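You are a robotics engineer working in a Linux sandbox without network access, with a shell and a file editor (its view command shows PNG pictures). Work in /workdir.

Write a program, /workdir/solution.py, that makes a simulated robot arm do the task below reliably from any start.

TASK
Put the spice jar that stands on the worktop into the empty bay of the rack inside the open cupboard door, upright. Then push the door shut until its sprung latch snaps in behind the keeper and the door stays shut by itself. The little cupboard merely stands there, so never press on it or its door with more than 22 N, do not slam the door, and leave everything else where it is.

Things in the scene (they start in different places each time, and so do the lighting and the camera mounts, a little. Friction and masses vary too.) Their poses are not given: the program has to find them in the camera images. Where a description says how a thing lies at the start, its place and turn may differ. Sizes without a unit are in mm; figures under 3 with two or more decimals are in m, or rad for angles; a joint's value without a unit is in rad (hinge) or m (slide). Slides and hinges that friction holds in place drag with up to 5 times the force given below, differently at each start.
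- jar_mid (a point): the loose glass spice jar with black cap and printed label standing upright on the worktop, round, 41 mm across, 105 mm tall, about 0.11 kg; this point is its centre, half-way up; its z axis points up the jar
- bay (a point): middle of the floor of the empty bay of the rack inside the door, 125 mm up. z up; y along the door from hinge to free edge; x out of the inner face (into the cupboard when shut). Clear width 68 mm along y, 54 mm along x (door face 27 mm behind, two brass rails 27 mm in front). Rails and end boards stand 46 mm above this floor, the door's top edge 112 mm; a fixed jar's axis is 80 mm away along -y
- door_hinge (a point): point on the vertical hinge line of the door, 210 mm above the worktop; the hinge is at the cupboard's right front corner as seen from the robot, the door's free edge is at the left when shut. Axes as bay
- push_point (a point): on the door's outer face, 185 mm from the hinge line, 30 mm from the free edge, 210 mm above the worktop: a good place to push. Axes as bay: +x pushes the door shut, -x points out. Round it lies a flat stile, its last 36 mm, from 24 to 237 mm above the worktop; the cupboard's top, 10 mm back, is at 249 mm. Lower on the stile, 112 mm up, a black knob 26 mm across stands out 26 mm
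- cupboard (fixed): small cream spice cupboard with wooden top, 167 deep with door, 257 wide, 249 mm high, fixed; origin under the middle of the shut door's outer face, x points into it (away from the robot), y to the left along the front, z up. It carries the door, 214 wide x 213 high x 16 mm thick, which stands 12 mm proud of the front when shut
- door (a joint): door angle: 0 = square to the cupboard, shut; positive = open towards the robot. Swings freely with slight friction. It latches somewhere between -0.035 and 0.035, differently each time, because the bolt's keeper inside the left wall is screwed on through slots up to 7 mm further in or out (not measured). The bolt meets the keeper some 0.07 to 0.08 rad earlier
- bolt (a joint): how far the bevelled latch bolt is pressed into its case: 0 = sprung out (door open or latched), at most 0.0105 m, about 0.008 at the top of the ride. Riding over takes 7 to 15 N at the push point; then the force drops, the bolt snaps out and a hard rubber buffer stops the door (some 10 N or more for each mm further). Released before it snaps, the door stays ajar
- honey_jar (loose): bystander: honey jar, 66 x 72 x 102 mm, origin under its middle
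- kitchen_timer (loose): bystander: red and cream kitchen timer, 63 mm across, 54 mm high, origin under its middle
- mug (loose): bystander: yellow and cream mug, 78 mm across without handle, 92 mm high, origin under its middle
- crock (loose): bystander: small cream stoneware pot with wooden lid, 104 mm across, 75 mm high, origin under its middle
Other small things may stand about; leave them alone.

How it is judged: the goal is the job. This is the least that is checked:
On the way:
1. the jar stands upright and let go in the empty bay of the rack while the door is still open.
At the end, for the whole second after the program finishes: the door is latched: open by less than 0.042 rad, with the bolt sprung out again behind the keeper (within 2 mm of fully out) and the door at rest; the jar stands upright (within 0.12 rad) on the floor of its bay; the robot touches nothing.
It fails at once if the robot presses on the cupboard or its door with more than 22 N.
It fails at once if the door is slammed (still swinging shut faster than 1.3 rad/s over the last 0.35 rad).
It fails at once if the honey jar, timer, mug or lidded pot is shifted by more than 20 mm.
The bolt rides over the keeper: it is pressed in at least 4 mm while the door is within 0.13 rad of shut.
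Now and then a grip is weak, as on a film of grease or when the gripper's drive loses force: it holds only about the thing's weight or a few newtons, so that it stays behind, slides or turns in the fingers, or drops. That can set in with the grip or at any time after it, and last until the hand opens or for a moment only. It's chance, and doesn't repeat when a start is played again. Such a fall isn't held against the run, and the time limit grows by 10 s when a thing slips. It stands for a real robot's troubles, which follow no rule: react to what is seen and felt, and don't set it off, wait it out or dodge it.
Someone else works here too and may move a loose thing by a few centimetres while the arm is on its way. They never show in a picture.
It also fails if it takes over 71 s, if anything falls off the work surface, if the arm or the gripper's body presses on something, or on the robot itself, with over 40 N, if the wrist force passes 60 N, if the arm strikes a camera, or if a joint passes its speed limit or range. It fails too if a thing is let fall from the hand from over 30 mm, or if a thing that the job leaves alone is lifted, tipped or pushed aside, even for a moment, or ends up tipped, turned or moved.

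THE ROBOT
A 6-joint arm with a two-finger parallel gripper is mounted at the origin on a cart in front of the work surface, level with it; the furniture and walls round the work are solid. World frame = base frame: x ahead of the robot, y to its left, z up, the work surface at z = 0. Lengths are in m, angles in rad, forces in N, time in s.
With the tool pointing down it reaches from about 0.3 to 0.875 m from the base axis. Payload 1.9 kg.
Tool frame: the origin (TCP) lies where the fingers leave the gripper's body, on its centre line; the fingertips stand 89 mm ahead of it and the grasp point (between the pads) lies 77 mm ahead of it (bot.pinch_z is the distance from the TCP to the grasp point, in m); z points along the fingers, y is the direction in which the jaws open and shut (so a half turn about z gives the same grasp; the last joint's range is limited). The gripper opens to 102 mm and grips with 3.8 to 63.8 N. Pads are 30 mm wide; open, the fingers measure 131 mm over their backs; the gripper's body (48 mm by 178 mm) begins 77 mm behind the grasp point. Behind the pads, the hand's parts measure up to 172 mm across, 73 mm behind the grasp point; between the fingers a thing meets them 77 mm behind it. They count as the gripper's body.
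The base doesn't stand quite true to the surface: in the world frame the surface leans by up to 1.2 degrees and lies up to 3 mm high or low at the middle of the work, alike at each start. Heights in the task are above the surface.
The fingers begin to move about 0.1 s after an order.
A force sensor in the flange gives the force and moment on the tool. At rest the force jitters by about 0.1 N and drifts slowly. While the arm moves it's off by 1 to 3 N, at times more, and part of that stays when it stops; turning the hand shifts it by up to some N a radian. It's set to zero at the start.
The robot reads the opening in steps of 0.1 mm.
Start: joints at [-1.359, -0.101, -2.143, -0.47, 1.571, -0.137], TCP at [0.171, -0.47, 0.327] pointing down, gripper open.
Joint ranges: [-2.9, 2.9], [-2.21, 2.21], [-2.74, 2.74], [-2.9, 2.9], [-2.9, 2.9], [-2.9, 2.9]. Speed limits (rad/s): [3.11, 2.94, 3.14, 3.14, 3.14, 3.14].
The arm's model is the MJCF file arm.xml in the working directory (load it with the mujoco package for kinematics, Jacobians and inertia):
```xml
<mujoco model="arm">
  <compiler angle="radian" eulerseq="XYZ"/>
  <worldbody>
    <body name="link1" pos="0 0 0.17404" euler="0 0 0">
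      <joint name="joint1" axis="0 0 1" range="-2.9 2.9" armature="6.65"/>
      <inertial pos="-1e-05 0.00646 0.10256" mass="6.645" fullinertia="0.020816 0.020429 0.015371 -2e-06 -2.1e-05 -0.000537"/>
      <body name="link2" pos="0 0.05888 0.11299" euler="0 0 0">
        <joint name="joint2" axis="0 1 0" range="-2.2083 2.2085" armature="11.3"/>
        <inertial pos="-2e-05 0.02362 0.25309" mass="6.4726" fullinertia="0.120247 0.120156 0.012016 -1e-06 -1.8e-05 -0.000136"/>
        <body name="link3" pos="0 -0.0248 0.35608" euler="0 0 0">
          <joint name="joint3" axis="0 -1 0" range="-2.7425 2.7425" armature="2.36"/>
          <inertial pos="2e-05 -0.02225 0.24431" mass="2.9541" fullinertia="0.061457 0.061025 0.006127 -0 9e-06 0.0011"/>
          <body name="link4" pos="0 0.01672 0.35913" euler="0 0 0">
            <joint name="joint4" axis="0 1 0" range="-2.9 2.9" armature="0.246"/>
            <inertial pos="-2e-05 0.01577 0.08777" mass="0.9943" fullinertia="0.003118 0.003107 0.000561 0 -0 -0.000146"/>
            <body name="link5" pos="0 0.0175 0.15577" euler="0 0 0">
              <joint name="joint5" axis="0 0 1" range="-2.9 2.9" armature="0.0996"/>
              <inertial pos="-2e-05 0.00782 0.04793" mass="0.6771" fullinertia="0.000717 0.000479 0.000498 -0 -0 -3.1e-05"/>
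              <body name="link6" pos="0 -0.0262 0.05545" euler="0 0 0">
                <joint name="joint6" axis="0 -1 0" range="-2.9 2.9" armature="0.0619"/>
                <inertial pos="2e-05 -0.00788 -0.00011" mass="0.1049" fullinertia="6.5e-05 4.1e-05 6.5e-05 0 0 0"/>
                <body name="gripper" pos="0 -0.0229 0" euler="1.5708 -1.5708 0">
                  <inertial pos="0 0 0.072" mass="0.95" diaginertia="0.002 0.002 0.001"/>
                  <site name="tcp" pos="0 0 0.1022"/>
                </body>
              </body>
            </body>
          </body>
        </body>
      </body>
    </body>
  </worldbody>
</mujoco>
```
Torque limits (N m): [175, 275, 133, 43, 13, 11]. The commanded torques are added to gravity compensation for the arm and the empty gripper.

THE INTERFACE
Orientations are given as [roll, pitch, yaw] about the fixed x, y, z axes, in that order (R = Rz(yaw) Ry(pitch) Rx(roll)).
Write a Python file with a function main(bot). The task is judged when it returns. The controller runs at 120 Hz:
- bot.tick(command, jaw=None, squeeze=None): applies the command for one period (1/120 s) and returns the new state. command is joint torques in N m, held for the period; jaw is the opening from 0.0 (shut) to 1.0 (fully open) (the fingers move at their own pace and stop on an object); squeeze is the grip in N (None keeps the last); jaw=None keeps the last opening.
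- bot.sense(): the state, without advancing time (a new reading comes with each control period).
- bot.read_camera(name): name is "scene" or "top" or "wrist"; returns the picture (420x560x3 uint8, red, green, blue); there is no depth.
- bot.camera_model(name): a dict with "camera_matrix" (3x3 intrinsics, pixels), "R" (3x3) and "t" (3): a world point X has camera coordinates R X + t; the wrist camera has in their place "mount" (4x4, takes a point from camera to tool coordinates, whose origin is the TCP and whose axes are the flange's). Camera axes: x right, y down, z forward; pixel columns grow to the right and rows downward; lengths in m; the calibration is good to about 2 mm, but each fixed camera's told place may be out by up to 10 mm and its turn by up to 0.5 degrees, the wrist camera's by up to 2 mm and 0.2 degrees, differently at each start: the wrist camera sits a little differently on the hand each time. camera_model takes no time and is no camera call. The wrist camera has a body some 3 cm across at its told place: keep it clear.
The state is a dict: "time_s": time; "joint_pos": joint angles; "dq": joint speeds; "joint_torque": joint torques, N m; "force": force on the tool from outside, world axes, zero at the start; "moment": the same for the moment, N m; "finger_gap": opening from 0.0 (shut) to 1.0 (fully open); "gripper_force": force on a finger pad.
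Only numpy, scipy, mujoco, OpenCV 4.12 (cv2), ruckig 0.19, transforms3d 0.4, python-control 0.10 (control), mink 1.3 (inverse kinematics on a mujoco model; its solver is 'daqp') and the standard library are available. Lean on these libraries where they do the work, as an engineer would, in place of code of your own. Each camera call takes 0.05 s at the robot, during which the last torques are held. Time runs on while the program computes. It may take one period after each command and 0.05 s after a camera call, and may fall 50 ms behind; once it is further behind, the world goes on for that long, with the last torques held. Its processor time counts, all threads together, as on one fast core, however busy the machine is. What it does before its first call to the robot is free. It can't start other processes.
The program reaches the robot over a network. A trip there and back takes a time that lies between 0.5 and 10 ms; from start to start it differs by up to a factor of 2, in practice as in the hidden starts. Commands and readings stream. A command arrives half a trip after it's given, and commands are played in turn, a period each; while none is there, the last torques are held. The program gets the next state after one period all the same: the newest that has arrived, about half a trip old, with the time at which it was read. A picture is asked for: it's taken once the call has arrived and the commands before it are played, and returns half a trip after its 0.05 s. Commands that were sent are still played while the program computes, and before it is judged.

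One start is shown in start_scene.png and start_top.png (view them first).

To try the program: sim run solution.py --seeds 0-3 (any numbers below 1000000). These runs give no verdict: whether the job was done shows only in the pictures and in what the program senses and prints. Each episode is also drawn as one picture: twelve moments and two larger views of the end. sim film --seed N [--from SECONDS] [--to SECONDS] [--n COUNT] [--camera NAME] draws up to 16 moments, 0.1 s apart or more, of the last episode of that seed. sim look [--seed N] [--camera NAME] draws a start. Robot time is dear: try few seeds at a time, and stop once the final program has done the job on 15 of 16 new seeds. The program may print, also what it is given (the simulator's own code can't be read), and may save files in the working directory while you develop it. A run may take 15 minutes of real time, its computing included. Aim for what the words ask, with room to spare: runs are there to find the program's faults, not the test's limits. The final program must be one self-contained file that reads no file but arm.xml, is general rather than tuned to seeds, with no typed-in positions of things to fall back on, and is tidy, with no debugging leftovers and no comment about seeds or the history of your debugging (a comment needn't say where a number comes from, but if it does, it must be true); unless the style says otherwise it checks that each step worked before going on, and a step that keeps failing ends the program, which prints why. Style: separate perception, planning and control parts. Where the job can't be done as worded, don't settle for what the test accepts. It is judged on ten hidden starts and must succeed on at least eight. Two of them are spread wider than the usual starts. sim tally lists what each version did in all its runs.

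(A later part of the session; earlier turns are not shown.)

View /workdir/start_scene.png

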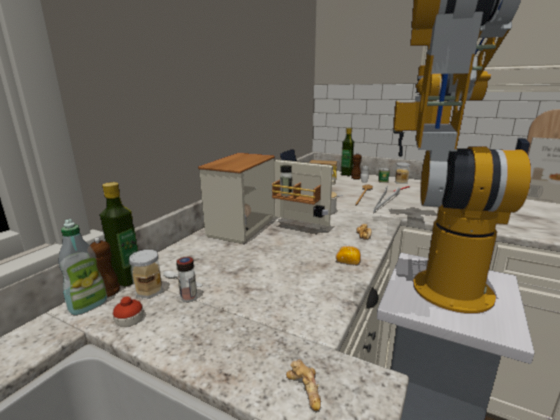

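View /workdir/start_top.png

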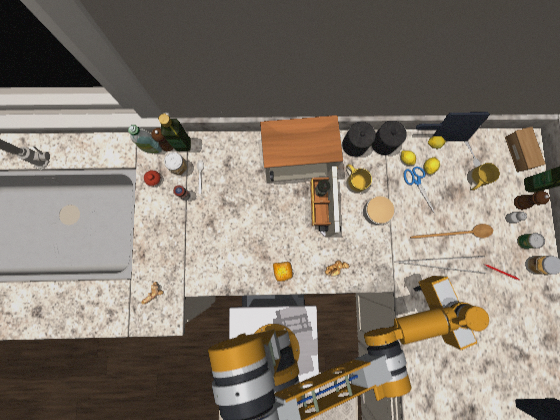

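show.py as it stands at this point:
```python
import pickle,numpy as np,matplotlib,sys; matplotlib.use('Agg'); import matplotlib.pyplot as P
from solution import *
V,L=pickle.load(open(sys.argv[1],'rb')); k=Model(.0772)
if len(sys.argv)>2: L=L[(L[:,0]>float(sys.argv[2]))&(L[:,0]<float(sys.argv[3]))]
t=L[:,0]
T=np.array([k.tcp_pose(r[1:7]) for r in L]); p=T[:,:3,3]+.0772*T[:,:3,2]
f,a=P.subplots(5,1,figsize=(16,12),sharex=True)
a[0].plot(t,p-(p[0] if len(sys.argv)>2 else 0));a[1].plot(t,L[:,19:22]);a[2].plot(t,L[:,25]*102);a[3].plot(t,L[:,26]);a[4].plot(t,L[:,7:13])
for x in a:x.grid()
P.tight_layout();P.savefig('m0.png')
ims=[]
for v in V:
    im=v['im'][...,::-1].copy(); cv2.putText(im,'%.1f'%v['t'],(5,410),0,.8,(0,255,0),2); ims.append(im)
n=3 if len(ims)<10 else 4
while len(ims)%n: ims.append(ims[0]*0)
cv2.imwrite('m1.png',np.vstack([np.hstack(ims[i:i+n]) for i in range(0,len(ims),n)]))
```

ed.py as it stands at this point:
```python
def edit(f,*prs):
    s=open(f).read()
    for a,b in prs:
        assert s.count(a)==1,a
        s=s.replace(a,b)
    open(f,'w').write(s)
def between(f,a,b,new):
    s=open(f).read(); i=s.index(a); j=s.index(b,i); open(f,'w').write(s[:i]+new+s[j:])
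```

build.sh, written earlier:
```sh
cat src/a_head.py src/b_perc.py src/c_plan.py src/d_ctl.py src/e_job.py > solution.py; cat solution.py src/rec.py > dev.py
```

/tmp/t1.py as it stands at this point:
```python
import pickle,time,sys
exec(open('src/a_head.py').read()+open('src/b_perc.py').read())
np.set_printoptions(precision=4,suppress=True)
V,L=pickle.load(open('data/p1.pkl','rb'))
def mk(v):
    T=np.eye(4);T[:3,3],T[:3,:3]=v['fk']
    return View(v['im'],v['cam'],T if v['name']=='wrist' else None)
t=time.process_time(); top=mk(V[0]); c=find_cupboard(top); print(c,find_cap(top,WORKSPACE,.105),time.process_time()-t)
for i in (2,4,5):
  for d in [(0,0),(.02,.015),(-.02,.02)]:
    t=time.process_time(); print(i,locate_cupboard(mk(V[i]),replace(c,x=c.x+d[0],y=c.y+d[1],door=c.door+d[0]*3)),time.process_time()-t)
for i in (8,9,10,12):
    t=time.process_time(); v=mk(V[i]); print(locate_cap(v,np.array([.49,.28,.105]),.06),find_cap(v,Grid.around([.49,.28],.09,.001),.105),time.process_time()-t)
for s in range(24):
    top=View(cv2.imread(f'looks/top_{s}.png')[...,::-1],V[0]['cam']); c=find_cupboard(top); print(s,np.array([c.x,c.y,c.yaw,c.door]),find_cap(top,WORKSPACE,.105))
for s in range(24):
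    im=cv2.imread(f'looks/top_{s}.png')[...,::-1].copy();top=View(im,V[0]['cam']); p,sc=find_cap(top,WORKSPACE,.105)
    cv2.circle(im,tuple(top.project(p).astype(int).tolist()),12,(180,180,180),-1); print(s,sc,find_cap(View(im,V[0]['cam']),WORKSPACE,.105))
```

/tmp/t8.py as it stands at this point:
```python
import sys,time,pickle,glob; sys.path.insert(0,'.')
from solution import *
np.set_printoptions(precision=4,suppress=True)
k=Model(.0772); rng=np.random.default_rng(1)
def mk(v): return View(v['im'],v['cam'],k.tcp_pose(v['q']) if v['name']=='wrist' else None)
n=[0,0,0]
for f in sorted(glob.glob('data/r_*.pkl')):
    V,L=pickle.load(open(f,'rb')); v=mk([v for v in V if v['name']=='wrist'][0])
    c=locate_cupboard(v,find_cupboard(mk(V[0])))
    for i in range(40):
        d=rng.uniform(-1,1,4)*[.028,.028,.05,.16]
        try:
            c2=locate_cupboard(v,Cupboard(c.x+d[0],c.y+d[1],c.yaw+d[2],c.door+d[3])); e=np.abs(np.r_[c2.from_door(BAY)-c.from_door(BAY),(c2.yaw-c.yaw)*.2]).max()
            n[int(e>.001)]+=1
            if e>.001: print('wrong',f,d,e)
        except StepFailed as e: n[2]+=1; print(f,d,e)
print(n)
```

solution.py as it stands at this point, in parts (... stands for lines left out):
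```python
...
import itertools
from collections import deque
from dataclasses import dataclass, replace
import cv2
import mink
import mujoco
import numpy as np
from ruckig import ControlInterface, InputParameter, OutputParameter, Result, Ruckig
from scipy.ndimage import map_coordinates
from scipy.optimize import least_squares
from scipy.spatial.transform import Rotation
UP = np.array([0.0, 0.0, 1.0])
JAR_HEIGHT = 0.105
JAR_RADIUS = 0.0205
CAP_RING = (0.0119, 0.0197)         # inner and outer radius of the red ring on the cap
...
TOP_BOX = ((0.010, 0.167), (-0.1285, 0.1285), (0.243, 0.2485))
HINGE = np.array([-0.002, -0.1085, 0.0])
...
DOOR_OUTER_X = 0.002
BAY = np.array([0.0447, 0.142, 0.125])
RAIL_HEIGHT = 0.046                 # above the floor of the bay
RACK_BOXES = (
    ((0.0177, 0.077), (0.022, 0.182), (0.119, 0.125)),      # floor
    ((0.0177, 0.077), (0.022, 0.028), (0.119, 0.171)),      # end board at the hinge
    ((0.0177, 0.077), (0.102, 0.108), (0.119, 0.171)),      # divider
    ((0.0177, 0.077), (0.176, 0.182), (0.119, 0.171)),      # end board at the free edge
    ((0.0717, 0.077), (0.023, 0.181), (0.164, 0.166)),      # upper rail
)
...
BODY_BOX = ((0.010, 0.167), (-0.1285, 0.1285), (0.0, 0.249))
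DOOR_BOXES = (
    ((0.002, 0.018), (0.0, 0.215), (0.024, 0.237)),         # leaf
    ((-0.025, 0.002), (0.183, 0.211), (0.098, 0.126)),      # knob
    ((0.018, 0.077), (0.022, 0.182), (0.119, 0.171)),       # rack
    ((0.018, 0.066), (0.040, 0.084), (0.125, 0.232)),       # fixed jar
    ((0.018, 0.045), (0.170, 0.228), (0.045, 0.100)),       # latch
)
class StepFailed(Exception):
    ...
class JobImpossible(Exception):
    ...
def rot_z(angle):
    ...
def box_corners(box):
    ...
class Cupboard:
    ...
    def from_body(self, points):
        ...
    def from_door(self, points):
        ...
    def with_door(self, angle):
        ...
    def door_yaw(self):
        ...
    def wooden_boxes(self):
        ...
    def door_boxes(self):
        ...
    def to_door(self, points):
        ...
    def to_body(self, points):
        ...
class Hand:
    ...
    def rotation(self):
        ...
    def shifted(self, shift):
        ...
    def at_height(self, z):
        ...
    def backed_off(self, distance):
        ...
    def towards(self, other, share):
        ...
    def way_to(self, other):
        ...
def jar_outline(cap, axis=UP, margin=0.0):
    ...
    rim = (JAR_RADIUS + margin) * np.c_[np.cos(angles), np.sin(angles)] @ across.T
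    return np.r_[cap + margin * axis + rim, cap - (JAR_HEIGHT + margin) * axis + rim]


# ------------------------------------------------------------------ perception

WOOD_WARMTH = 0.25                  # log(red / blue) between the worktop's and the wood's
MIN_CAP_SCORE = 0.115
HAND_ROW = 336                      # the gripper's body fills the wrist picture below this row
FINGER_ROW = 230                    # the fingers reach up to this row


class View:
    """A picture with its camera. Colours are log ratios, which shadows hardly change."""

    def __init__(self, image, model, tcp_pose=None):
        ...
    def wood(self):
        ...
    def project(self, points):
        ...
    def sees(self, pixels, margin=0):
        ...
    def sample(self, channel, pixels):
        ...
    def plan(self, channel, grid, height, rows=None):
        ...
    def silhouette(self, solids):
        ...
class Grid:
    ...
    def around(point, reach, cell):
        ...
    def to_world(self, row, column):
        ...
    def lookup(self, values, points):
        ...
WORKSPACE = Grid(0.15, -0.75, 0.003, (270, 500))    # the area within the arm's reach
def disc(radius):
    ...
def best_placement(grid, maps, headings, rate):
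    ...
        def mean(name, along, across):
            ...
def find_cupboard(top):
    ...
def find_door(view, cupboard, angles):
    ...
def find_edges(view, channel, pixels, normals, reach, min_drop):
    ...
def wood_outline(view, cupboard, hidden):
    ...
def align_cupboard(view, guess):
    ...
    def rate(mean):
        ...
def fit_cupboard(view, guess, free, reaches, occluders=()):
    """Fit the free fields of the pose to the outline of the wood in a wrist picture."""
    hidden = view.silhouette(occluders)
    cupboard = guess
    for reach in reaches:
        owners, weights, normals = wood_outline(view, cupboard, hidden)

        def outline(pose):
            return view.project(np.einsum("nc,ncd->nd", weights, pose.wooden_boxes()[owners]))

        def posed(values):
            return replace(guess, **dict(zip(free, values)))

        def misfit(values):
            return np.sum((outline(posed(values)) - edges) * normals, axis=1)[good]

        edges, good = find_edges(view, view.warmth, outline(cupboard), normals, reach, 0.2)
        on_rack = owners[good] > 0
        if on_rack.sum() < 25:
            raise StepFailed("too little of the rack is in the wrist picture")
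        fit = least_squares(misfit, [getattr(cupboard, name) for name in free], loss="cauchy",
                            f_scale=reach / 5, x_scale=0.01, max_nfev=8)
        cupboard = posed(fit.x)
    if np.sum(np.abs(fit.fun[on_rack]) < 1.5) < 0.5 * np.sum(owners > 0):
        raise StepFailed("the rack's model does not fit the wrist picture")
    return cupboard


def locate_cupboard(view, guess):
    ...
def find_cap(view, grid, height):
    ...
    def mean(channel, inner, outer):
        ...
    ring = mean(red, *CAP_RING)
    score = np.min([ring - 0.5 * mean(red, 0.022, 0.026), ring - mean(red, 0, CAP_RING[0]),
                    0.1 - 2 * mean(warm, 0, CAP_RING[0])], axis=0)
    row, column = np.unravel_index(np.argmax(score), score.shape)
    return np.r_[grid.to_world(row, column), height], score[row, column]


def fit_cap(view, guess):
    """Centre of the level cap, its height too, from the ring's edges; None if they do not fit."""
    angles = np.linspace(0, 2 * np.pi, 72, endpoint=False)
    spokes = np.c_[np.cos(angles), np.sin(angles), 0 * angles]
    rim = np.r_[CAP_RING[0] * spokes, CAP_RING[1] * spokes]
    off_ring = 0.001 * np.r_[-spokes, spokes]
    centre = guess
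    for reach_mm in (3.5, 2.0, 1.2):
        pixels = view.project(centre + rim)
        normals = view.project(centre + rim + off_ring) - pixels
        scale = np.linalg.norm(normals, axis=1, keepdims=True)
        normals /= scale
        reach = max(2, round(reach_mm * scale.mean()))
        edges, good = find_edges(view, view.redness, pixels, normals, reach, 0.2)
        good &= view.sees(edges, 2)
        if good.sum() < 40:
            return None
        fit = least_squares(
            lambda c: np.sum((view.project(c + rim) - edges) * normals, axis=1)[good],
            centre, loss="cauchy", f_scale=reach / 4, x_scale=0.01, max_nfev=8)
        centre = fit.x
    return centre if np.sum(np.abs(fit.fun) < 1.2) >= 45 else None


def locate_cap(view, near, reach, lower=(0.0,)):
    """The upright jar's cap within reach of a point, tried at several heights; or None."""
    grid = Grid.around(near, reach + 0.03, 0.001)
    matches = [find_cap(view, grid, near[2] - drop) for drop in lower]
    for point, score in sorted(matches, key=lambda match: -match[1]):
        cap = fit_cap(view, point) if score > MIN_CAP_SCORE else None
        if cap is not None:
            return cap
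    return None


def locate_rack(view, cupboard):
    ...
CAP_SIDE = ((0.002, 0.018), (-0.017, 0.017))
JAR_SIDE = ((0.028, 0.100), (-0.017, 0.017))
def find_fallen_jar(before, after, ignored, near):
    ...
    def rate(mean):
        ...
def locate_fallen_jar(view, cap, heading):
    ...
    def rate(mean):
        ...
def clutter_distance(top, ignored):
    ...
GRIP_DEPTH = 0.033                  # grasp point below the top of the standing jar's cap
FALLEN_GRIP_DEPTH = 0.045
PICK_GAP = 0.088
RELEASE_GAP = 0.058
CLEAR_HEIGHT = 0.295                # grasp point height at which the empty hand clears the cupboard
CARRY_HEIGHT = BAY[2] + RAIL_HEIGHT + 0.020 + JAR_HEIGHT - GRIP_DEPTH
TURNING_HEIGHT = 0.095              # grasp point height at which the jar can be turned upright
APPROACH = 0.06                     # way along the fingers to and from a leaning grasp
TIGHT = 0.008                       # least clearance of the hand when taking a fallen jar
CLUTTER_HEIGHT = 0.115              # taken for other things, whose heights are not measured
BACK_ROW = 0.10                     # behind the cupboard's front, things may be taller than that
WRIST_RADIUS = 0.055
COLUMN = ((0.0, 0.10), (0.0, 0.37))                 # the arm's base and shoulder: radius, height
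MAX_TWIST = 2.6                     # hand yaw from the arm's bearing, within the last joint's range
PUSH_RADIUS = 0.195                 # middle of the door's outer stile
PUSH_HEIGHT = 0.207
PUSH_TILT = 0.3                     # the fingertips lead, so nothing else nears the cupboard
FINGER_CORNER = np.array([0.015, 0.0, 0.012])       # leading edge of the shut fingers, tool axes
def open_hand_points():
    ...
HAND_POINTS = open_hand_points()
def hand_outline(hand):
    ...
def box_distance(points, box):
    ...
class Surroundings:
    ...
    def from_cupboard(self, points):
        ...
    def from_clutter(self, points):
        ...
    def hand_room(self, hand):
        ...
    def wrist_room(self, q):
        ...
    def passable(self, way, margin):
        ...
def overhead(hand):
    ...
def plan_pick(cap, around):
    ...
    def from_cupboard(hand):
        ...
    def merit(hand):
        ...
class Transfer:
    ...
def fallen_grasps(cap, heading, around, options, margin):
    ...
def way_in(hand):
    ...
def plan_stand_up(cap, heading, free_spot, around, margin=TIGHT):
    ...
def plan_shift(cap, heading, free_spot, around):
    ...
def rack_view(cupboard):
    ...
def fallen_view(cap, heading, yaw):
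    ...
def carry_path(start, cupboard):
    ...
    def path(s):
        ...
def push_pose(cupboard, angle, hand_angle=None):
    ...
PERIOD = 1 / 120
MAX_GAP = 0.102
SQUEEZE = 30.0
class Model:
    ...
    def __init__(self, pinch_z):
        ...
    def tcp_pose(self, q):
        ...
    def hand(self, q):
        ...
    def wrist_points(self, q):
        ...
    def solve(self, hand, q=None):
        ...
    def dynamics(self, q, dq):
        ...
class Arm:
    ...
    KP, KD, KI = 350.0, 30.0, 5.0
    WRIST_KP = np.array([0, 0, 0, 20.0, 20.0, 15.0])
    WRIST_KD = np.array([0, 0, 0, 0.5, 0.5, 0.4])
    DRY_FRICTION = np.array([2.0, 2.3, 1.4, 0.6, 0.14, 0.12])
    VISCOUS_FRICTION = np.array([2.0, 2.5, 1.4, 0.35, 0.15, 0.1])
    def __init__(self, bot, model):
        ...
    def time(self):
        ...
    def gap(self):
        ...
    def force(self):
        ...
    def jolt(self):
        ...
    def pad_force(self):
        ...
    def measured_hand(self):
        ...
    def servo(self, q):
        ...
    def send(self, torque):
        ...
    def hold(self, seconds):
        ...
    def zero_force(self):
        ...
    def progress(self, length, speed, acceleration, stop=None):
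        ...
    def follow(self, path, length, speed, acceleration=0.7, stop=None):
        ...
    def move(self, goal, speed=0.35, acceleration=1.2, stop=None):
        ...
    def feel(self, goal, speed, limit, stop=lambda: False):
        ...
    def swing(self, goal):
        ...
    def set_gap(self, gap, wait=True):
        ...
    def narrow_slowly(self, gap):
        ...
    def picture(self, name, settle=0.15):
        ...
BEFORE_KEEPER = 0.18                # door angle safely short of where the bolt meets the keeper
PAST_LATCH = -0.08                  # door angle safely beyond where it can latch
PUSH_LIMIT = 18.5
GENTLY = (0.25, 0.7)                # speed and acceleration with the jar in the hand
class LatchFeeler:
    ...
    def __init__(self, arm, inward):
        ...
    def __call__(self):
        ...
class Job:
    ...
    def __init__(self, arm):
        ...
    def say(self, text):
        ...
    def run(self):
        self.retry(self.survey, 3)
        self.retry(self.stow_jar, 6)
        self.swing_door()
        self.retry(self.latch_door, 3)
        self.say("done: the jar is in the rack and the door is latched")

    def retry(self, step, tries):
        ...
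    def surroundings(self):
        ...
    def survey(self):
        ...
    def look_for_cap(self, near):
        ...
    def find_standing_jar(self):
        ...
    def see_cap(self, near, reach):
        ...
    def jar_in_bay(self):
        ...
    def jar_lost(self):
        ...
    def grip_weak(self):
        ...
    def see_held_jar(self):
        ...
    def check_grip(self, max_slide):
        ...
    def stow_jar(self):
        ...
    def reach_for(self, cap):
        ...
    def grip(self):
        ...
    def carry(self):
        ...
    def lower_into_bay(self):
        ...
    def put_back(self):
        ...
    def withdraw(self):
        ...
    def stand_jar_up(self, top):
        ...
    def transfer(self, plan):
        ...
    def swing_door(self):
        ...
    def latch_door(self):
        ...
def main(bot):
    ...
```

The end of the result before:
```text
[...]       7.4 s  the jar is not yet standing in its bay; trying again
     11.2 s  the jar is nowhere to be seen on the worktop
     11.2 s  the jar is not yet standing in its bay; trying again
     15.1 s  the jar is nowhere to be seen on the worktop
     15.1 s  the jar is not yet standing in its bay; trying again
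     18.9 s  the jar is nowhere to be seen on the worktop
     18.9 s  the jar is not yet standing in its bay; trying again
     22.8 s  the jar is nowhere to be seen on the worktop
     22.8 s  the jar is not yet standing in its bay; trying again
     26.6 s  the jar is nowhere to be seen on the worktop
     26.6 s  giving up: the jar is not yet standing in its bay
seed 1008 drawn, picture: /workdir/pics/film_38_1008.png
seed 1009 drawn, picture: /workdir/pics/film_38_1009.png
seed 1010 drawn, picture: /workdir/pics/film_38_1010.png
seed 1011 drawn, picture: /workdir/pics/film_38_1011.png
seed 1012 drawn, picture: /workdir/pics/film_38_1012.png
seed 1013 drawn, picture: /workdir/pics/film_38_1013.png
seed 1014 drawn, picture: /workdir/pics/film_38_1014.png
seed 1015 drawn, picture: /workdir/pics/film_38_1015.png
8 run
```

```bash
cd /workdir; sed 's/self.retry(self.stow_jar, 6)/self.retry(self.stow_jar, 1)/' dev.py > inj.py; sim run inj.py --seeds 1015 | grep data/; python show.py $(ls -t data/r_* | head -1)
```

View /workdir/m1.png

```text
    data/r_673835.pkl
```

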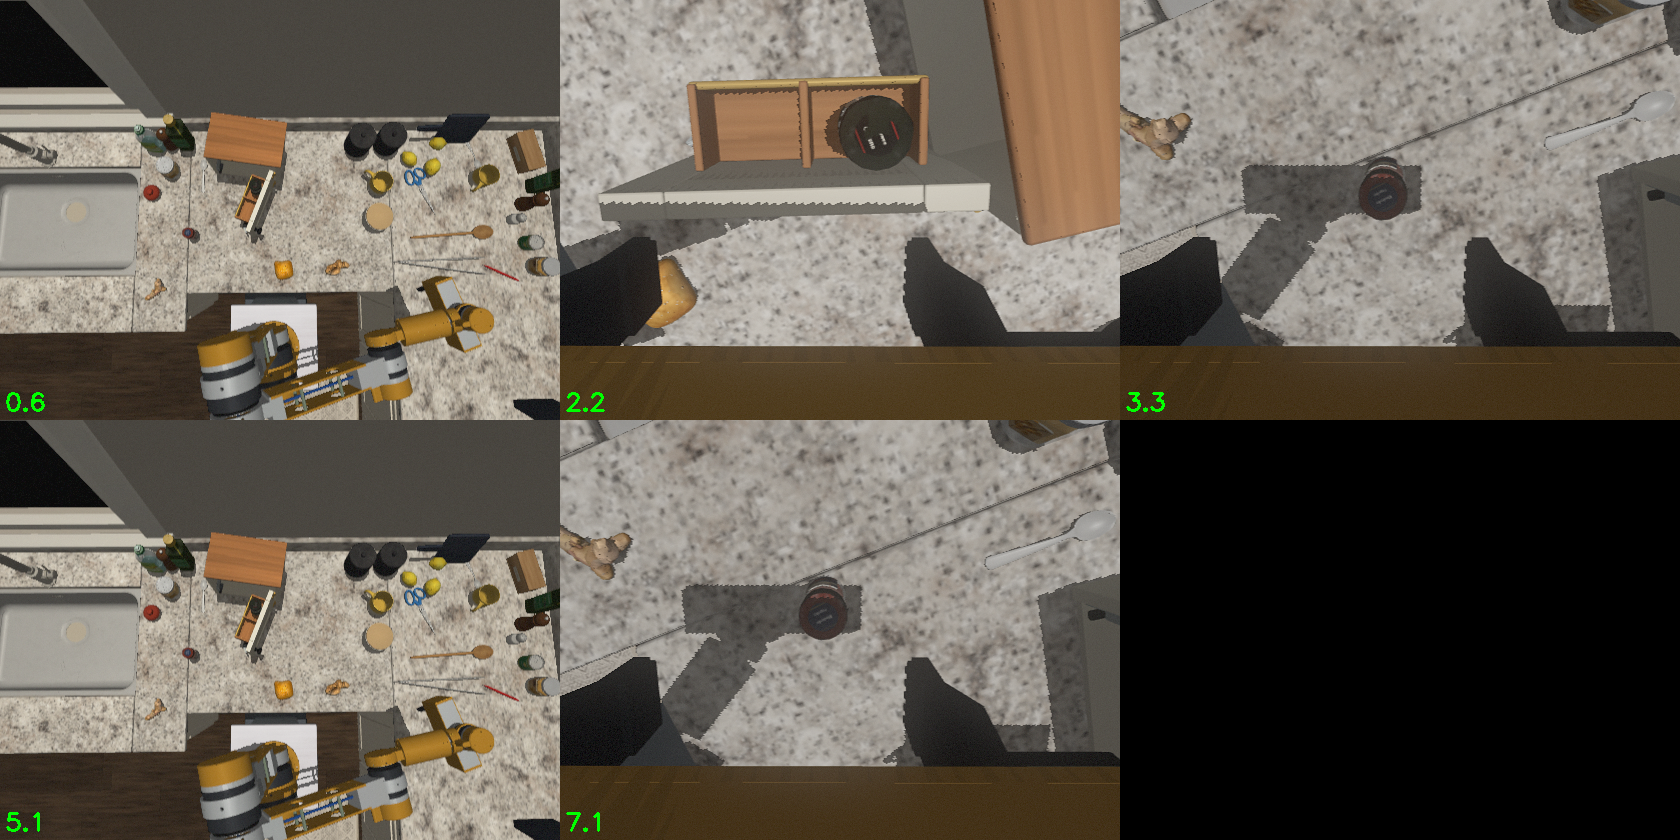

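```bash
cd /workdir; cat > /tmp/t11.py <<'E'
import sys,pickle; sys.path.insert(0,'.')
from solution import *
np.set_printoptions(precision=3,suppress=True,linewidth=200)
k=Model(.0772)
def mk(v): return View(v['im'],v['cam'],k.tcp_pose(v['q']) if v['name']=='wrist' else None)
V,L=pickle.load(open('data/r_673835.pkl','rb'))
cap0,s=find_cap(mk(V[0]),WORKSPACE,.105); print(cap0,s)
v=mk(V[2]); p,s=find_cap(v,Grid.around(cap0,.12,.001),.105); print(p,s,fit_cap(v,p))
x,y=v.project(p).astype(int); print(v.redness[y,x-32:x+33:2]); print(v.image[y,x-30:x+31:6].tolist())
print('finger',[v.image[r,c].tolist() for r,c in ((250,355),(290,365),(325,420),(260,85),(310,20))])
d=cv2.erode(cv2.GaussianBlur(v.image.min(2),(0,0),1),disc(25))
cv2.imwrite('m0.png',np.hstack([v.image[...,::-1],cv2.cvtColor(np.clip(v.redness*600+60,0,255).astype(np.uint8),8),cv2.cvtColor(np.clip(d*3.,0,255).astype(np.uint8),8)]))
E
python /tmp/t11.py; sim tally solution.py | tail -25
```

View /workdir/m0.png

```text
[0.402 0.312 0.105] 0.30777317
[0.411 0.3   0.105] 0.15105551 None
[-0.     0.014  0.005  0.007  0.032  0.127  0.166  0.171  0.175  0.026 -0.038 -0.034 -0.044 -0.025 -0.016 -0.04  -0.034 -0.021 -0.021 -0.018 -0.022 -0.014 -0.016 -0.009  0.136  0.186  0.168  0.142
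  0.063  0.008  0.002  0.004  0.008]
[[84, 78, 74], [67, 62, 57], [58, 48, 43], [40, 42, 42], [46, 45, 49], [49, 50, 52], [71, 69, 71], [51, 50, 53], [66, 51, 45], [62, 56, 52], [86, 81, 79]]
finger [[56, 55, 51], [45, 43, 42], [25, 25, 27], [45, 41, 41], [21, 22, 21]]
versions 1-5: 8 runs
version 6, dev.py: 2 runs, on seeds 3,5; peak wrist force 10 N, highest fall 0 mm, largest shift of a thing to be left alone 0 mm
version 7, inj.py: 1 runs, on seeds 7; peak wrist force 2 N, highest fall 128 mm, largest shift of a thing to be left alone 0 mm
version 8, inj.py: 1 runs, on seeds 8; peak wrist force 6 N, highest fall 120 mm, largest shift of a thing to be left alone 0 mm
version 9, inj.py: 1 runs, on seeds 7; peak wrist force 9 N, highest fall 82 mm, largest shift of a thing to be left alone 0 mm
version 10, inj.py: 1 runs, on seeds 10; peak wrist force 9 N, highest fall 92 mm, largest shift of a thing to be left alone 0 mm
version 11, inj.py: 1 runs, on seeds 13; peak wrist force 9 N, highest fall 0 mm, largest shift of a thing to be left alone 0 mm
version 12, inj.py: 1 runs, on seeds 14; peak wrist force 9 N, highest fall 0 mm, largest shift of a thing to be left alone 0 mm
version 13, dev.py: 4 runs, on seeds 101,172,177,190; peak wrist force 10 N, highest fall 0 mm, largest shift of a thing to be left alone 0 mm
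version 14, dev.py: 1 runs, on seeds 172; peak wrist force 10 N, highest fall 0 mm, largest shift of a thing to be left alone 0 mm
version 15, inj.py: 1 runs, on seeds 15; peak wrist force 9 N, highest fall 129 mm, largest shift of a thing to be left alone 0 mm
version 16, solution.py as it stands: 16 runs, on seeds 1000-1015; peak wrist force 11 N, highest fall 0 mm, largest shift of a thing to be left alone 0 mm
version 17, inj.py: 1 runs, on seeds 1015; peak wrist force 3 N, highest fall 0 mm, largest shift of a thing to be left alone 0 mm
```

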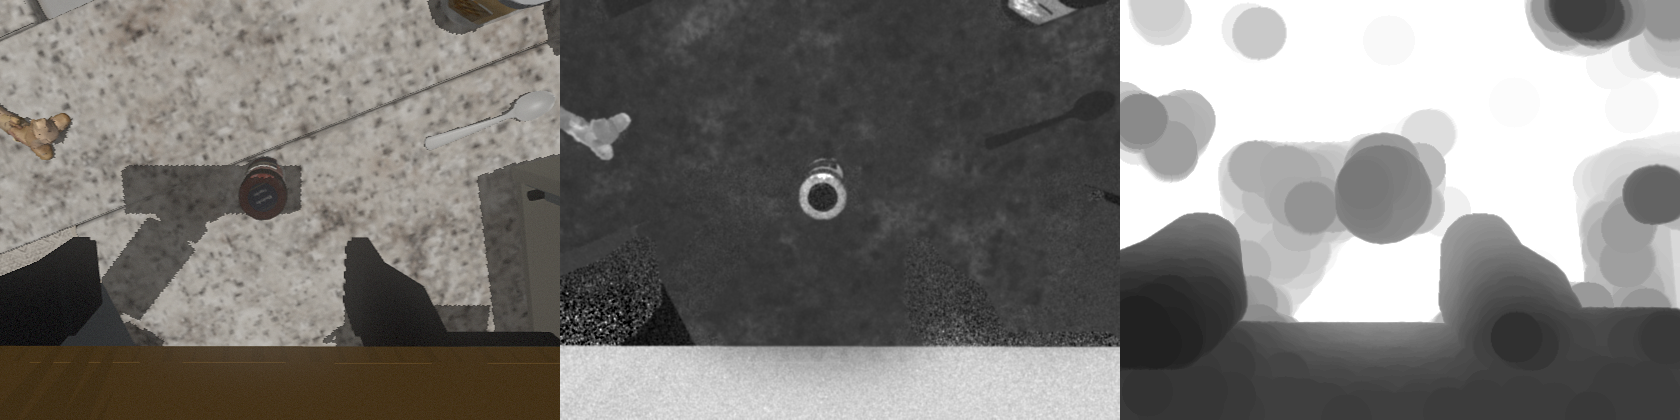

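```bash
cd /workdir; cp solution.py /tmp/sol_v16.py; python - <<'E'
from ed import *
edit('src/b_perc.py',
('def fit_cap(view, guess):\n    """Centre of the level cap, its height too, from the ring\'s edges; None if they do not fit."""',
 'def fit_cap(view, guess, contrast):\n    """Centre of the level cap, its height too, from the ring\'s edges; None if they do not fit.\n\n    Edges are judged against the ring\'s own contrast, which glare can lower a great deal.\n    """'),
("pixels, normals, reach, 0.2)\n        good &=","pixels, normals, reach, 0.45 * contrast)\n        good &="),
("fit_cap(view, point) if score > MIN_CAP_SCORE else None","fit_cap(view, point, score) if score > MIN_CLOSE_CAP_SCORE else None"),
("MIN_CAP_SCORE = 0.115\n","MIN_CAP_SCORE = 0.115               # from overhead, where the match is the only evidence\nMIN_CLOSE_CAP_SCORE = 0.05          # from the wrist, where the ring's edges have to fit as well\n"),
("outline(cupboard), normals, reach, 0.2)","outline(cupboard), normals, reach, 0.14)"))
E
sh build.sh; awk 'length>100' solution.py
cat > /tmp/t12.py <<'E'
import sys,pickle,glob,collections
exec(open(sys.argv[1]).read())
k=Model(.0772); rng=np.random.default_rng(0); Y,X=np.mgrid[:420,:560]
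def mk(v,A=0,at=None):
    im=v['im']
    if A:
        g=A*np.exp(-((X-at[0])**2+(Y-at[1])**2)/(2*100.**2))[...,None]*[1,.96,.88]
        im=np.clip(im+g*(1-im/255.),0,255).astype(np.uint8)
    return View(im,v['cam'],k.tcp_pose(v['q']) if v['name']=='wrist' else None)
R=collections.defaultdict(list); neg=[0,0]
for f in sorted(glob.glob('data/r_*.pkl')):
    V,L=pickle.load(open(f,'rb')); W=[v for v in V if v['name']=='wrist']
    r=find_cupboard(mk(V[0])); c=locate_cupboard(mk(W[0]),r)
    for A in (0,45,70):
        at=np.array([230,130])+rng.normal(size=2)*40
        try: e=np.abs(locate_cupboard(mk(W[0],A,at),r).from_door(BAY)-c.from_door(BAY)).max()
        except StepFailed: e=np.nan
        R['survey',A].append(e)
        neg[0]+=1; neg[1]+=locate_cap(mk(W[0],A,at),c.from_door(BAY+JAR_HEIGHT*UP),.03) is not None
    if '673835' in f: print('1015:',[locate_cap(mk(w),np.array([.402,.312,.105]),.09) for w in W[1:3]]); continue
    for w in W[1:]:
        h=k.hand(w['q']); g=L[np.searchsorted(L[:,0],w['t'])-1]; v=mk(w)
        if abs(h.tilt)>.05: continue
        held=abs(g[25]*.102-.041)<.003 and g[26]>3; d=c.to_door(h.point)-BAY
        if held: name,args='held',(h.point+.033*UP,.015,(0,.012,.024,.036))
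        elif h.point[2]>.305: name,args='bay',(c.from_door(BAY+JAR_HEIGHT*UP),.03)
        else: name,args=('high' if h.point[2]>.2 else 'low'),(np.r_[h.point[:2],.105],.07)
        ref=locate_cap(v,*args)
        for A in (45,70):
            at=(v.project(ref) if ref is not None else np.array([260,180]))+rng.normal(size=2)*25
            u=mk(w,A,at); cap=locate_cap(u,*args)
            if ref is None: neg[0]+=1; neg[1]+=cap is not None; continue
            R[name,A].append(np.nan if cap is None else np.abs(cap-ref)[:3 if name in('held','bay') else 2].max())
            if cap is not None and (name=='bay' or held and np.hypot(*d[:2])<.006 and h.point[2]>.25):
                try: c2=locate_rack(u,c)[0] if name=='bay' else fit_cupboard(u,c,('door',),(12,6,3),[jar_outline(cap,margin=.004)]); e=abs(c2.door-c.door)*.142
                except StepFailed: e=np.nan
                R['door/'+name,A].append(e)
for key in sorted(R):
    e=np.array(R[key]); print(key,'n',len(e),'missed',np.isnan(e).sum(),'max mm',round(1000*np.nanmax(np.r_[e,0]),1))
print('false finds',neg[1],'of',neg[0])
E
echo OLD; python /tmp/t12.py /tmp/sol_v16.py; echo NEW; python /tmp/t12.py solution.py; python /tmp/t8.py | tail -2
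```

```text
OLD
1015: [None, None]
('bay', 45) n 11 missed 0 max mm 5.5
('bay', 70) n 11 missed 1 max mm 6.8
('door/bay', 45) n 11 missed 0 max mm 0.3
('door/bay', 70) n 10 missed 0 max mm 0.2
('door/held', 45) n 11 missed 0 max mm 0.6
('door/held', 70) n 7 missed 0 max mm 0.6
('held', 45) n 78 missed 0 max mm 3.9
('held', 70) n 78 missed 29 max mm 4.4
('high', 45) n 23 missed 3 max mm 1.1
('high', 70) n 23 missed 4 max mm 2.2
('low', 45) n 42 missed 4 max mm 2.2
('low', 70) n 42 missed 20 max mm 1.6
('survey', 0) n 18 missed 0 max mm 0.0
('survey', 45) n 18 missed 0 max mm 0.0
('survey', 70) n 18 missed 0 max mm 7.2
false finds 0 of 84
NEW
1015: [array([0.4107151 , 0.29970336, 0.1035169 ]), array([0.41064099, 0.29972478, 0.10396983])]
('bay', 45) n 11 missed 0 max mm 1.5
('bay', 70) n 11 missed 0 max mm 1.4
('door/bay', 45) n 11 missed 0 max mm 0.3
('door/bay', 70) n 11 missed 0 max mm 0.3
('door/held', 45) n 11 missed 0 max mm 0.6
('door/held', 70) n 11 missed 0 max mm 0.6
('held', 45) n 78 missed 0 max mm 0.6
('held', 70) n 78 missed 0 max mm 0.8
('high', 45) n 24 missed 1 max mm 0.5
('high', 70) n 24 missed 1 max mm 1.0
('low', 45) n 42 missed 0 max mm 0.2
('low', 70) n 42 missed 0 max mm 0.2
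('survey', 0) n 18 missed 0 max mm 0.0
('survey', 45) n 18 missed 0 max mm 0.0
('survey', 70) n 18 missed 0 max mm 0.0
false finds 4 of 82
[720, 0, 0]
```

```bash
cd /workdir; python - <<'E'
s=open('/tmp/t12.py').read()
s=s.replace("exec(open(sys.argv[1]).read())","""exec(open(sys.argv[1]).read().replace("    return centre if np.sum(np.abs(fit.fun) < 1.2)","    LOG.append((round(float(contrast),2),int(np.sum(np.abs(fit.fun) < 1.2)),int(view.sees(pixels,2).sum())))\\n    return centre if np.sum(np.abs(fit.fun) < 1.2)"))
LOG=[]; _lc=locate_cap; ALL=[]
def locate_cap(v,*a):
    cap=_lc(v,*a)
    if cap is not None:
        u=v.project(cap).astype(int); im=cv2.copyMakeBorder(v.image[...,::-1],200,200,200,200,0)[u[1]+120:u[1]+280,u[0]+120:u[0]+280].copy()
        ALL.append((LOG[-1][1]/LOG[-1][2],LOG[-1],np.round(cap-a[0],3),im))
    return cap
""")
s+="""
ALL.sort(key=lambda a:a[0])
for a in ALL[:20]: print(round(a[0],2),a[1],a[2])
print('min count',sorted(a[1][1] for a in ALL)[:20])
cv2.imwrite('m0.png',np.vstack([np.hstack([a[3] for a in ALL[i:i+10]]) for i in (0,10)]))
"""
open('/tmp/t13.py','w').write(s)
E
python /tmp/t13.py solution.py | tail -22
```

View /workdir/m0.png

```text
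false finds 4 of 82
0.33 (0.08, 48, 144) [-0.06  -0.062 -0.003]
0.34 (0.09, 49, 144) [-0.061 -0.063 -0.005]
0.35 (0.08, 51, 144) [ 0.057 -0.065 -0.009]
0.41 (0.05, 59, 144) [-0.1   -0.06  -0.066]
0.44 (0.05, 63, 144) [-0.084 -0.057 -0.033]
0.47 (0.26, 67, 144) [-0.013 -0.058  0.026]
0.47 (0.12, 68, 144) [-0.013 -0.059  0.024]
0.48 (0.17, 69, 144) [-0.013 -0.059  0.025]
0.7 (0.45, 62, 88) [0. 0. 0.]
0.7 (0.44, 62, 88) [0. 0. 0.]
0.71 (0.4, 60, 85) [-0.     0.     0.004]
0.71 (0.29, 61, 86) [0.    0.    0.005]
0.71 (0.26, 61, 86) [0.    0.    0.005]
0.71 (0.22, 61, 86) [0.    0.001 0.003]
0.71 (0.25, 61, 86) [0.    0.    0.001]
0.71 (0.19, 61, 86) [0.    0.    0.001]
0.71 (0.31, 61, 86) [-0.  0.  0.]
0.71 (0.46, 62, 87) [ 0. -0.  0.]
0.72 (0.22, 63, 88) [-0.001  0.001  0.   ]
0.72 (0.27, 63, 88) [-0.002  0.001  0.   ]
min count [48, 49, 51, 59, 60, 61, 61, 61, 61, 61, 61, 62, 62, 62, 62, 62, 62, 62, 62, 62]
```

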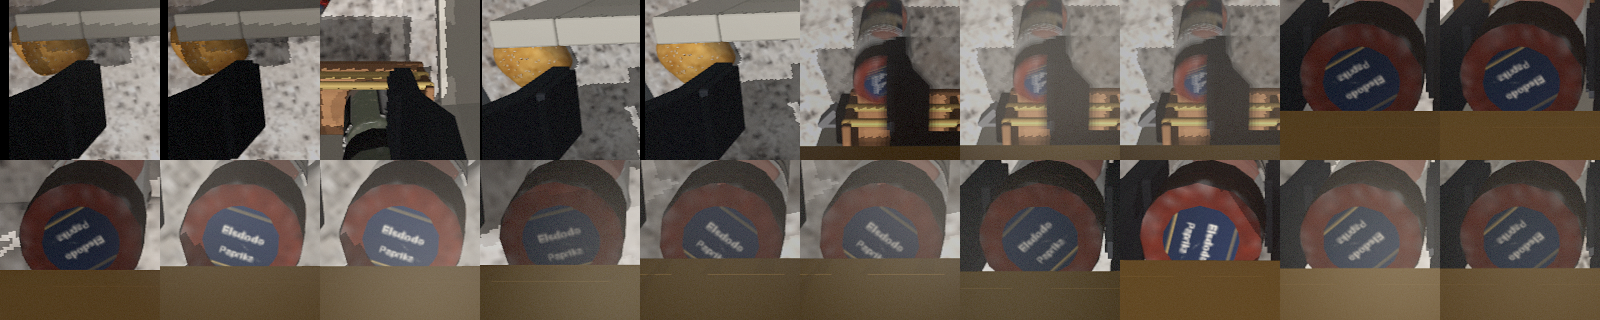

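```bash
cd /workdir; python - <<'E'
from ed import *
edit('src/b_perc.py',("    return centre if np.sum(np.abs(fit.fun) < 1.2) >= 45 else None",
"    fitting = np.sum(np.abs(fit.fun) < 1.2)\n    return centre if fitting >= max(45, 0.56 * view.sees(pixels, 2).sum()) else None"))
E
sh build.sh; python /tmp/t12.py solution.py; python -m pyflakes solution.py; awk 'length>100' solution.py; sim run solution.py --seeds 1015
```

```text
1015: [array([0.4107151 , 0.29970336, 0.1035169 ]), array([0.41064099, 0.29972478, 0.10396983])]
('bay', 45) n 11 missed 0 max mm 1.5
('bay', 70) n 11 missed 0 max mm 1.4
('door/bay', 45) n 11 missed 0 max mm 0.3
('door/bay', 70) n 11 missed 0 max mm 0.3
('door/held', 45) n 11 missed 0 max mm 0.6
('door/held', 70) n 11 missed 0 max mm 0.6
('held', 45) n 78 missed 0 max mm 0.6
('held', 70) n 78 missed 0 max mm 0.8
('high', 45) n 22 missed 0 max mm 0.4
('high', 70) n 22 missed 0 max mm 0.4
('low', 45) n 42 missed 0 max mm 0.2
('low', 70) n 42 missed 0 max mm 0.2
('survey', 0) n 18 missed 0 max mm 0.0
('survey', 45) n 18 missed 0 max mm 0.0
('survey', 70) n 18 missed 0 max mm 0.0
false finds 0 of 86
seed 1015: ran (31.91 s, 1.23 s of it while the program computed)
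  peaks (forces smoothed over 0.04 s; joint_speed as a share of its limit): {'wrist_N': 9.9, 'joint_speed': 0.58}; upsets: ['spice_jar was moved 29 mm at 4.3 s']
  printed:
      2.3 s  cupboard at (0.619, 0.098), turned -0.15, door open 1.35
      5.0 s  the jar is not quite where it was; following it
     18.4 s  cap is [ 0.6  0.1 -0.5] mm from its place in the bay
     29.8 s  the bolt rode over at 9.1 N; let go, the door stands 0.9 mm out from the buffer
     30.6 s  done: the jar is in the rack and the door is latched
seed 1015 drawn, picture: /workdir/pics/film_40_1015.png
1 run
```

```bash
cd /workdir; md5sum solution.py; sim run solution.py --seeds 2000-2007 | grep -v "drawn\|printed:\|cupboard at"
```

```text
a8bdeb05759f0fdb4d11fe55fb513c98  solution.py
seed 2000: ran (32.41 s, 0.99 s of it while the program computed)
  peaks (forces smoothed over 0.04 s; joint_speed as a share of its limit): {'wrist_N': 9.66, 'joint_speed': 0.57}; upsets: ['spice_jar was moved 18 mm at 2.9 s']
     17.6 s  cap is [ 0.7 -0.7  1.4] mm from its place in the bay
     30.3 s  the bolt rode over at 8.1 N; let go, the door stands 0.8 mm out from the buffer
     31.1 s  done: the jar is in the rack and the door is latched
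seed 2001: ran (33.43 s, 0.96 s of it while the program computed)
  peaks (forces smoothed over 0.04 s; joint_speed as a share of its limit): {'wrist_N': 8.81, 'joint_speed': 0.57}
     19.0 s  cap is [ 0.1 -0.9  1.4] mm from its place in the bay
     31.3 s  the bolt rode over at 8.3 N; let go, the door stands 0.2 mm out from the buffer
     32.1 s  done: the jar is in the rack and the door is latched
seed 2002: ran (33.97 s, 1.07 s of it while the program computed)
  peaks (forces smoothed over 0.04 s; joint_speed as a share of its limit): {'wrist_N': 9.69, 'joint_speed': 0.57}
     18.8 s  cap is [ 0.2 -0.3  0.1] mm from its place in the bay
     31.9 s  the bolt rode over at 8.1 N; let go, the door stands 0.8 mm out from the buffer
     32.7 s  done: the jar is in the rack and the door is latched
seed 2003: ran (34.33 s, 0.93 s of it while the program computed)
  peaks (forces smoothed over 0.04 s; joint_speed as a share of its limit): {'wrist_N': 8.89, 'joint_speed': 0.58}
     19.0 s  cap is [ 0.4 -0.9  1.2] mm from its place in the bay
     32.2 s  the bolt rode over at 7.2 N; let go, the door stands 0.5 mm out from the buffer
     33.0 s  done: the jar is in the rack and the door is latched
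seed 2004: ran (34.62 s, 1.02 s of it while the program computed)
  peaks (forces smoothed over 0.04 s; joint_speed as a share of its limit): {'wrist_N': 8.87, 'joint_speed': 0.58}; upsets: ['spice_jar was moved 35 mm at 3.6 s']
     20.0 s  cap is [ 0.9 -0.9  0.4] mm from its place in the bay
     32.5 s  the bolt rode over at 8.4 N; let go, the door stands 0.7 mm out from the buffer
     33.3 s  done: the jar is in the rack and the door is latched
seed 2005: ran (32.66 s, 1.01 s of it while the program computed)
  peaks (forces smoothed over 0.04 s; joint_speed as a share of its limit): {'wrist_N': 10.35, 'joint_speed': 0.58}; upsets: ['spice_jar was moved 27 mm at 4.7 s']
      5.3 s  the jar is not quite where it was; following it
     19.4 s  cap is [ 0.3 -0.6  1.1] mm from its place in the bay
     30.6 s  the bolt rode over at 9.3 N; let go, the door stands 0.6 mm out from the buffer
     31.4 s  done: the jar is in the rack and the door is latched
seed 2006: ran (37.58 s, 1.0 s of it while the program computed)
  peaks (forces smoothed over 0.04 s; joint_speed as a share of its limit): {'wrist_N': 8.8, 'joint_speed': 0.57}; upsets: ['spice_jar was moved 24 mm at 5.3 s']
      6.1 s  the jar is not quite where it was; following it
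     22.8 s  cap is [-0.5  0.6  0.3] mm from its place in the bay
     35.5 s  the bolt rode over at 9.1 N; let go, the door stands 0.3 mm out from the buffer
     36.3 s  done: the jar is in the rack and the door is latched
seed 2007: ran (33.72 s, 0.97 s of it while the program computed)
  peaks (forces smoothed over 0.04 s; joint_speed as a share of its limit): {'wrist_N': 8.85, 'joint_speed': 0.58}; upsets: ['spice_jar was moved 34 mm at 4.6 s']
      5.5 s  the jar is not quite where it was; following it
     19.6 s  cap is [ 0.2 -0.4  0.2] mm from its place in the bay
     31.6 s  the bolt rode over at 8.6 N; let go, the door stands 0.6 mm out from the buffer
     32.4 s  done: the jar is in the rack and the door is latched
8 run
```

```bash
cd /workdir; sim run solution.py --seeds 2008-2015 | grep -v "drawn\|printed:\|cupboard at"; sim tally solution.py | tail -3; md5sum solution.py
python - <<'E'
import cv2,glob,numpy as np
o=[]
for s in range(2000,2016):
    f=cv2.imread(sorted(glob.glob(f'pics/film_*_{s}.png'))[-1])
    a=np.hstack([cv2.resize(f[675:1000,:600],(300,190)),cv2.resize(f[790:980,730:1080],(300,190))]); cv2.putText(a,str(s),(5,185),0,.6,(0,255,0),2); o.append(a)
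o+= [o[0]*0]*2
cv2.imwrite('m0.png',np.vstack([np.hstack(o[i:i+3]) for i in range(0,18,3)]))
E
```

View /workdir/m0.png

```text
seed 2008: ran (30.78 s, 1.01 s of it while the program computed)
  peaks (forces smoothed over 0.04 s; joint_speed as a share of its limit): {'wrist_N': 9.19, 'joint_speed': 0.58}
     16.8 s  cap is [ 0.4 -0.5  0.4] mm from its place in the bay
     28.7 s  the bolt rode over at 9.2 N; let go, the door stands 0.6 mm out from the buffer
     29.5 s  done: the jar is in the rack and the door is latched
seed 2009: ran (32.26 s, 1.04 s of it while the program computed)
  peaks (forces smoothed over 0.04 s; joint_speed as a share of its limit): {'wrist_N': 9.85, 'joint_speed': 0.57}; upsets: ['spice_jar was moved 31 mm at 4.2 s']
      5.1 s  the jar is not quite where it was; following it
     17.8 s  cap is [ 0.1  0.2 -0.5] mm from its place in the bay
     30.2 s  the bolt rode over at 9.2 N; let go, the door stands 0.7 mm out from the buffer
     31.0 s  done: the jar is in the rack and the door is latched
seed 2010: ran (31.79 s, 1.06 s of it while the program computed)
  peaks (forces smoothed over 0.04 s; joint_speed as a share of its limit): {'wrist_N': 8.68, 'joint_speed': 0.58}
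     16.8 s  cap is [1.  0.1 0.2] mm from its place in the bay
     29.7 s  the bolt rode over at 7.8 N; let go, the door stands 0.8 mm out from the buffer
     30.5 s  done: the jar is in the rack and the door is latched
seed 2011: ran (32.42 s, 0.89 s of it while the program computed)
  peaks (forces smoothed over 0.04 s; joint_speed as a share of its limit): {'wrist_N': 9.62, 'joint_speed': 0.57}; upsets: ['spice_jar was moved 30 mm at 4.3 s']
      5.0 s  the jar is not quite where it was; following it
     18.0 s  cap is [ 0.5 -0.2  0.3] mm from its place in the bay
     30.3 s  the bolt rode over at 7.9 N; let go, the door stands 0.8 mm out from the buffer
     31.1 s  done: the jar is in the rack and the door is latched
seed 2012: ran (33.91 s, 0.64 s of it while the program computed)
  peaks (forces smoothed over 0.04 s; joint_speed as a share of its limit): {'wrist_N': 8.72, 'joint_speed': 0.57}
     19.1 s  cap is [ 0.7  0.1 -0.7] mm from its place in the bay
     31.8 s  the bolt rode over at 7.8 N; let go, the door stands 0.7 mm out from the buffer
     32.6 s  done: the jar is in the rack and the door is latched
seed 2013: ran (34.7 s, 0.78 s of it while the program computed)
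  peaks (forces smoothed over 0.04 s; joint_speed as a share of its limit): {'wrist_N': 9.92, 'joint_speed': 0.58}; upsets: ['spice_jar was moved 24 mm at 4.5 s']
      5.3 s  the jar is not quite where it was; following it
     19.4 s  cap is [-0.  -0.4  0.4] mm from its place in the bay
     32.6 s  the bolt rode over at 7.7 N; let go, the door stands 0.9 mm out from the buffer
     33.4 s  done: the jar is in the rack and the door is latched
seed 2014: ran (34.08 s, 1.06 s of it while the program computed)
  peaks (forces smoothed over 0.04 s; joint_speed as a share of its limit): {'wrist_N': 9.96, 'joint_speed': 0.57}; upsets: ['spice_jar was moved 28 mm at 4.5 s']
      5.3 s  the jar is not quite where it was; following it
     19.0 s  cap is [-1.6 -0.  -0.1] mm from its place in the bay
     32.0 s  the bolt rode over at 8.0 N; let go, the door stands 0.9 mm out from the buffer
     32.8 s  done: the jar is in the rack and the door is latched
seed 2015: ran (32.52 s, 0.75 s of it while the program computed)
  peaks (forces smoothed over 0.04 s; joint_speed as a share of its limit): {'wrist_N': 9.34, 'joint_speed': 0.57}; upsets: ['spice_jar was moved 31 mm at 4.3 s']
      5.1 s  the jar is not quite where it was; following it
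     18.5 s  cap is [ 0.4 -0.  -1.7] mm from its place in the bay
     30.4 s  the bolt rode over at 9.0 N; let go, the door stands 0.6 mm out from the buffer
     31.2 s  done: the jar is in the rack and the door is latched
8 run
version 16, solution.py: 16 runs, on seeds 1000-1015; peak wrist force 11 N, highest fall 0 mm, largest shift of a thing to be left alone 0 mm
version 17, inj.py: 1 runs, on seeds 1015; peak wrist force 3 N, highest fall 0 mm, largest shift of a thing to be left alone 0 mm
version 18, solution.py as it stands: 17 runs, on seeds 1015,2000-2015; peak wrist force 10 N, highest fall 0 mm, largest shift of a thing to be left alone 0 mm
a8bdeb05759f0fdb4d11fe55fb513c98  solution.py
```

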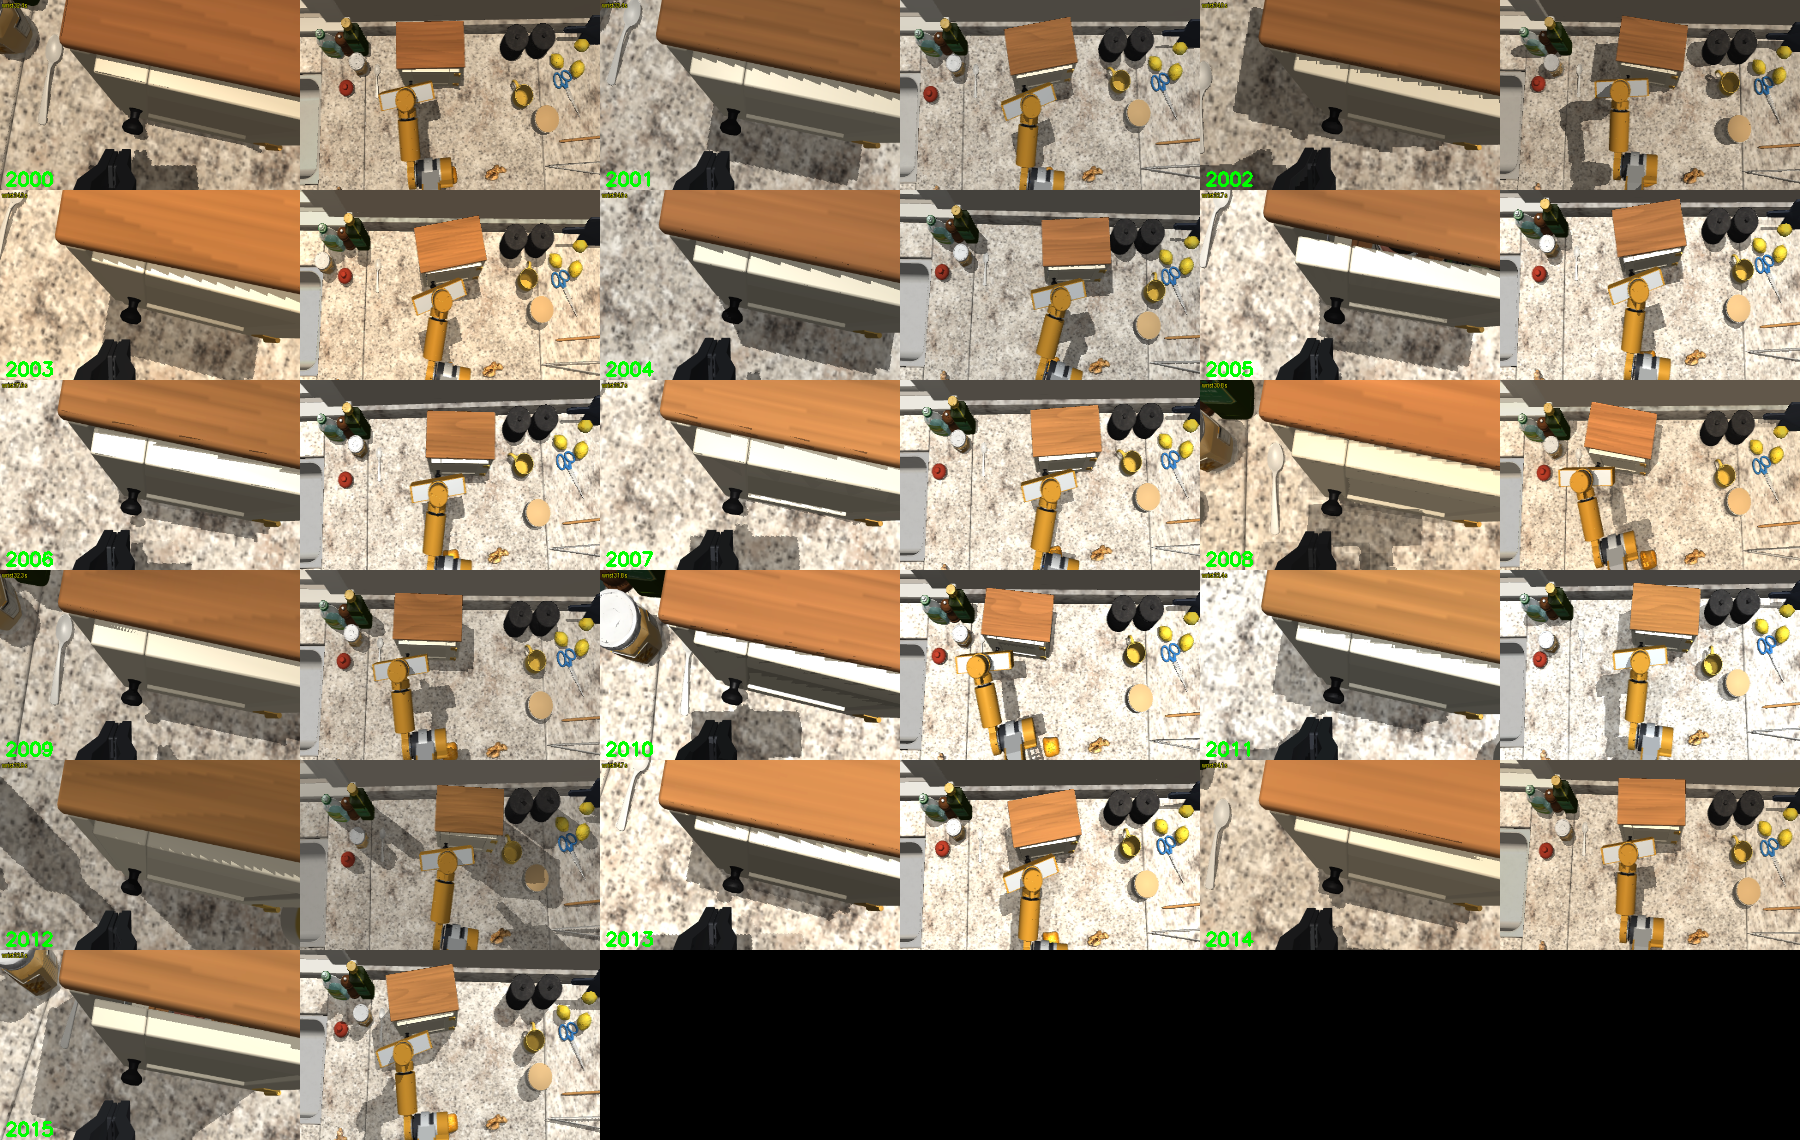

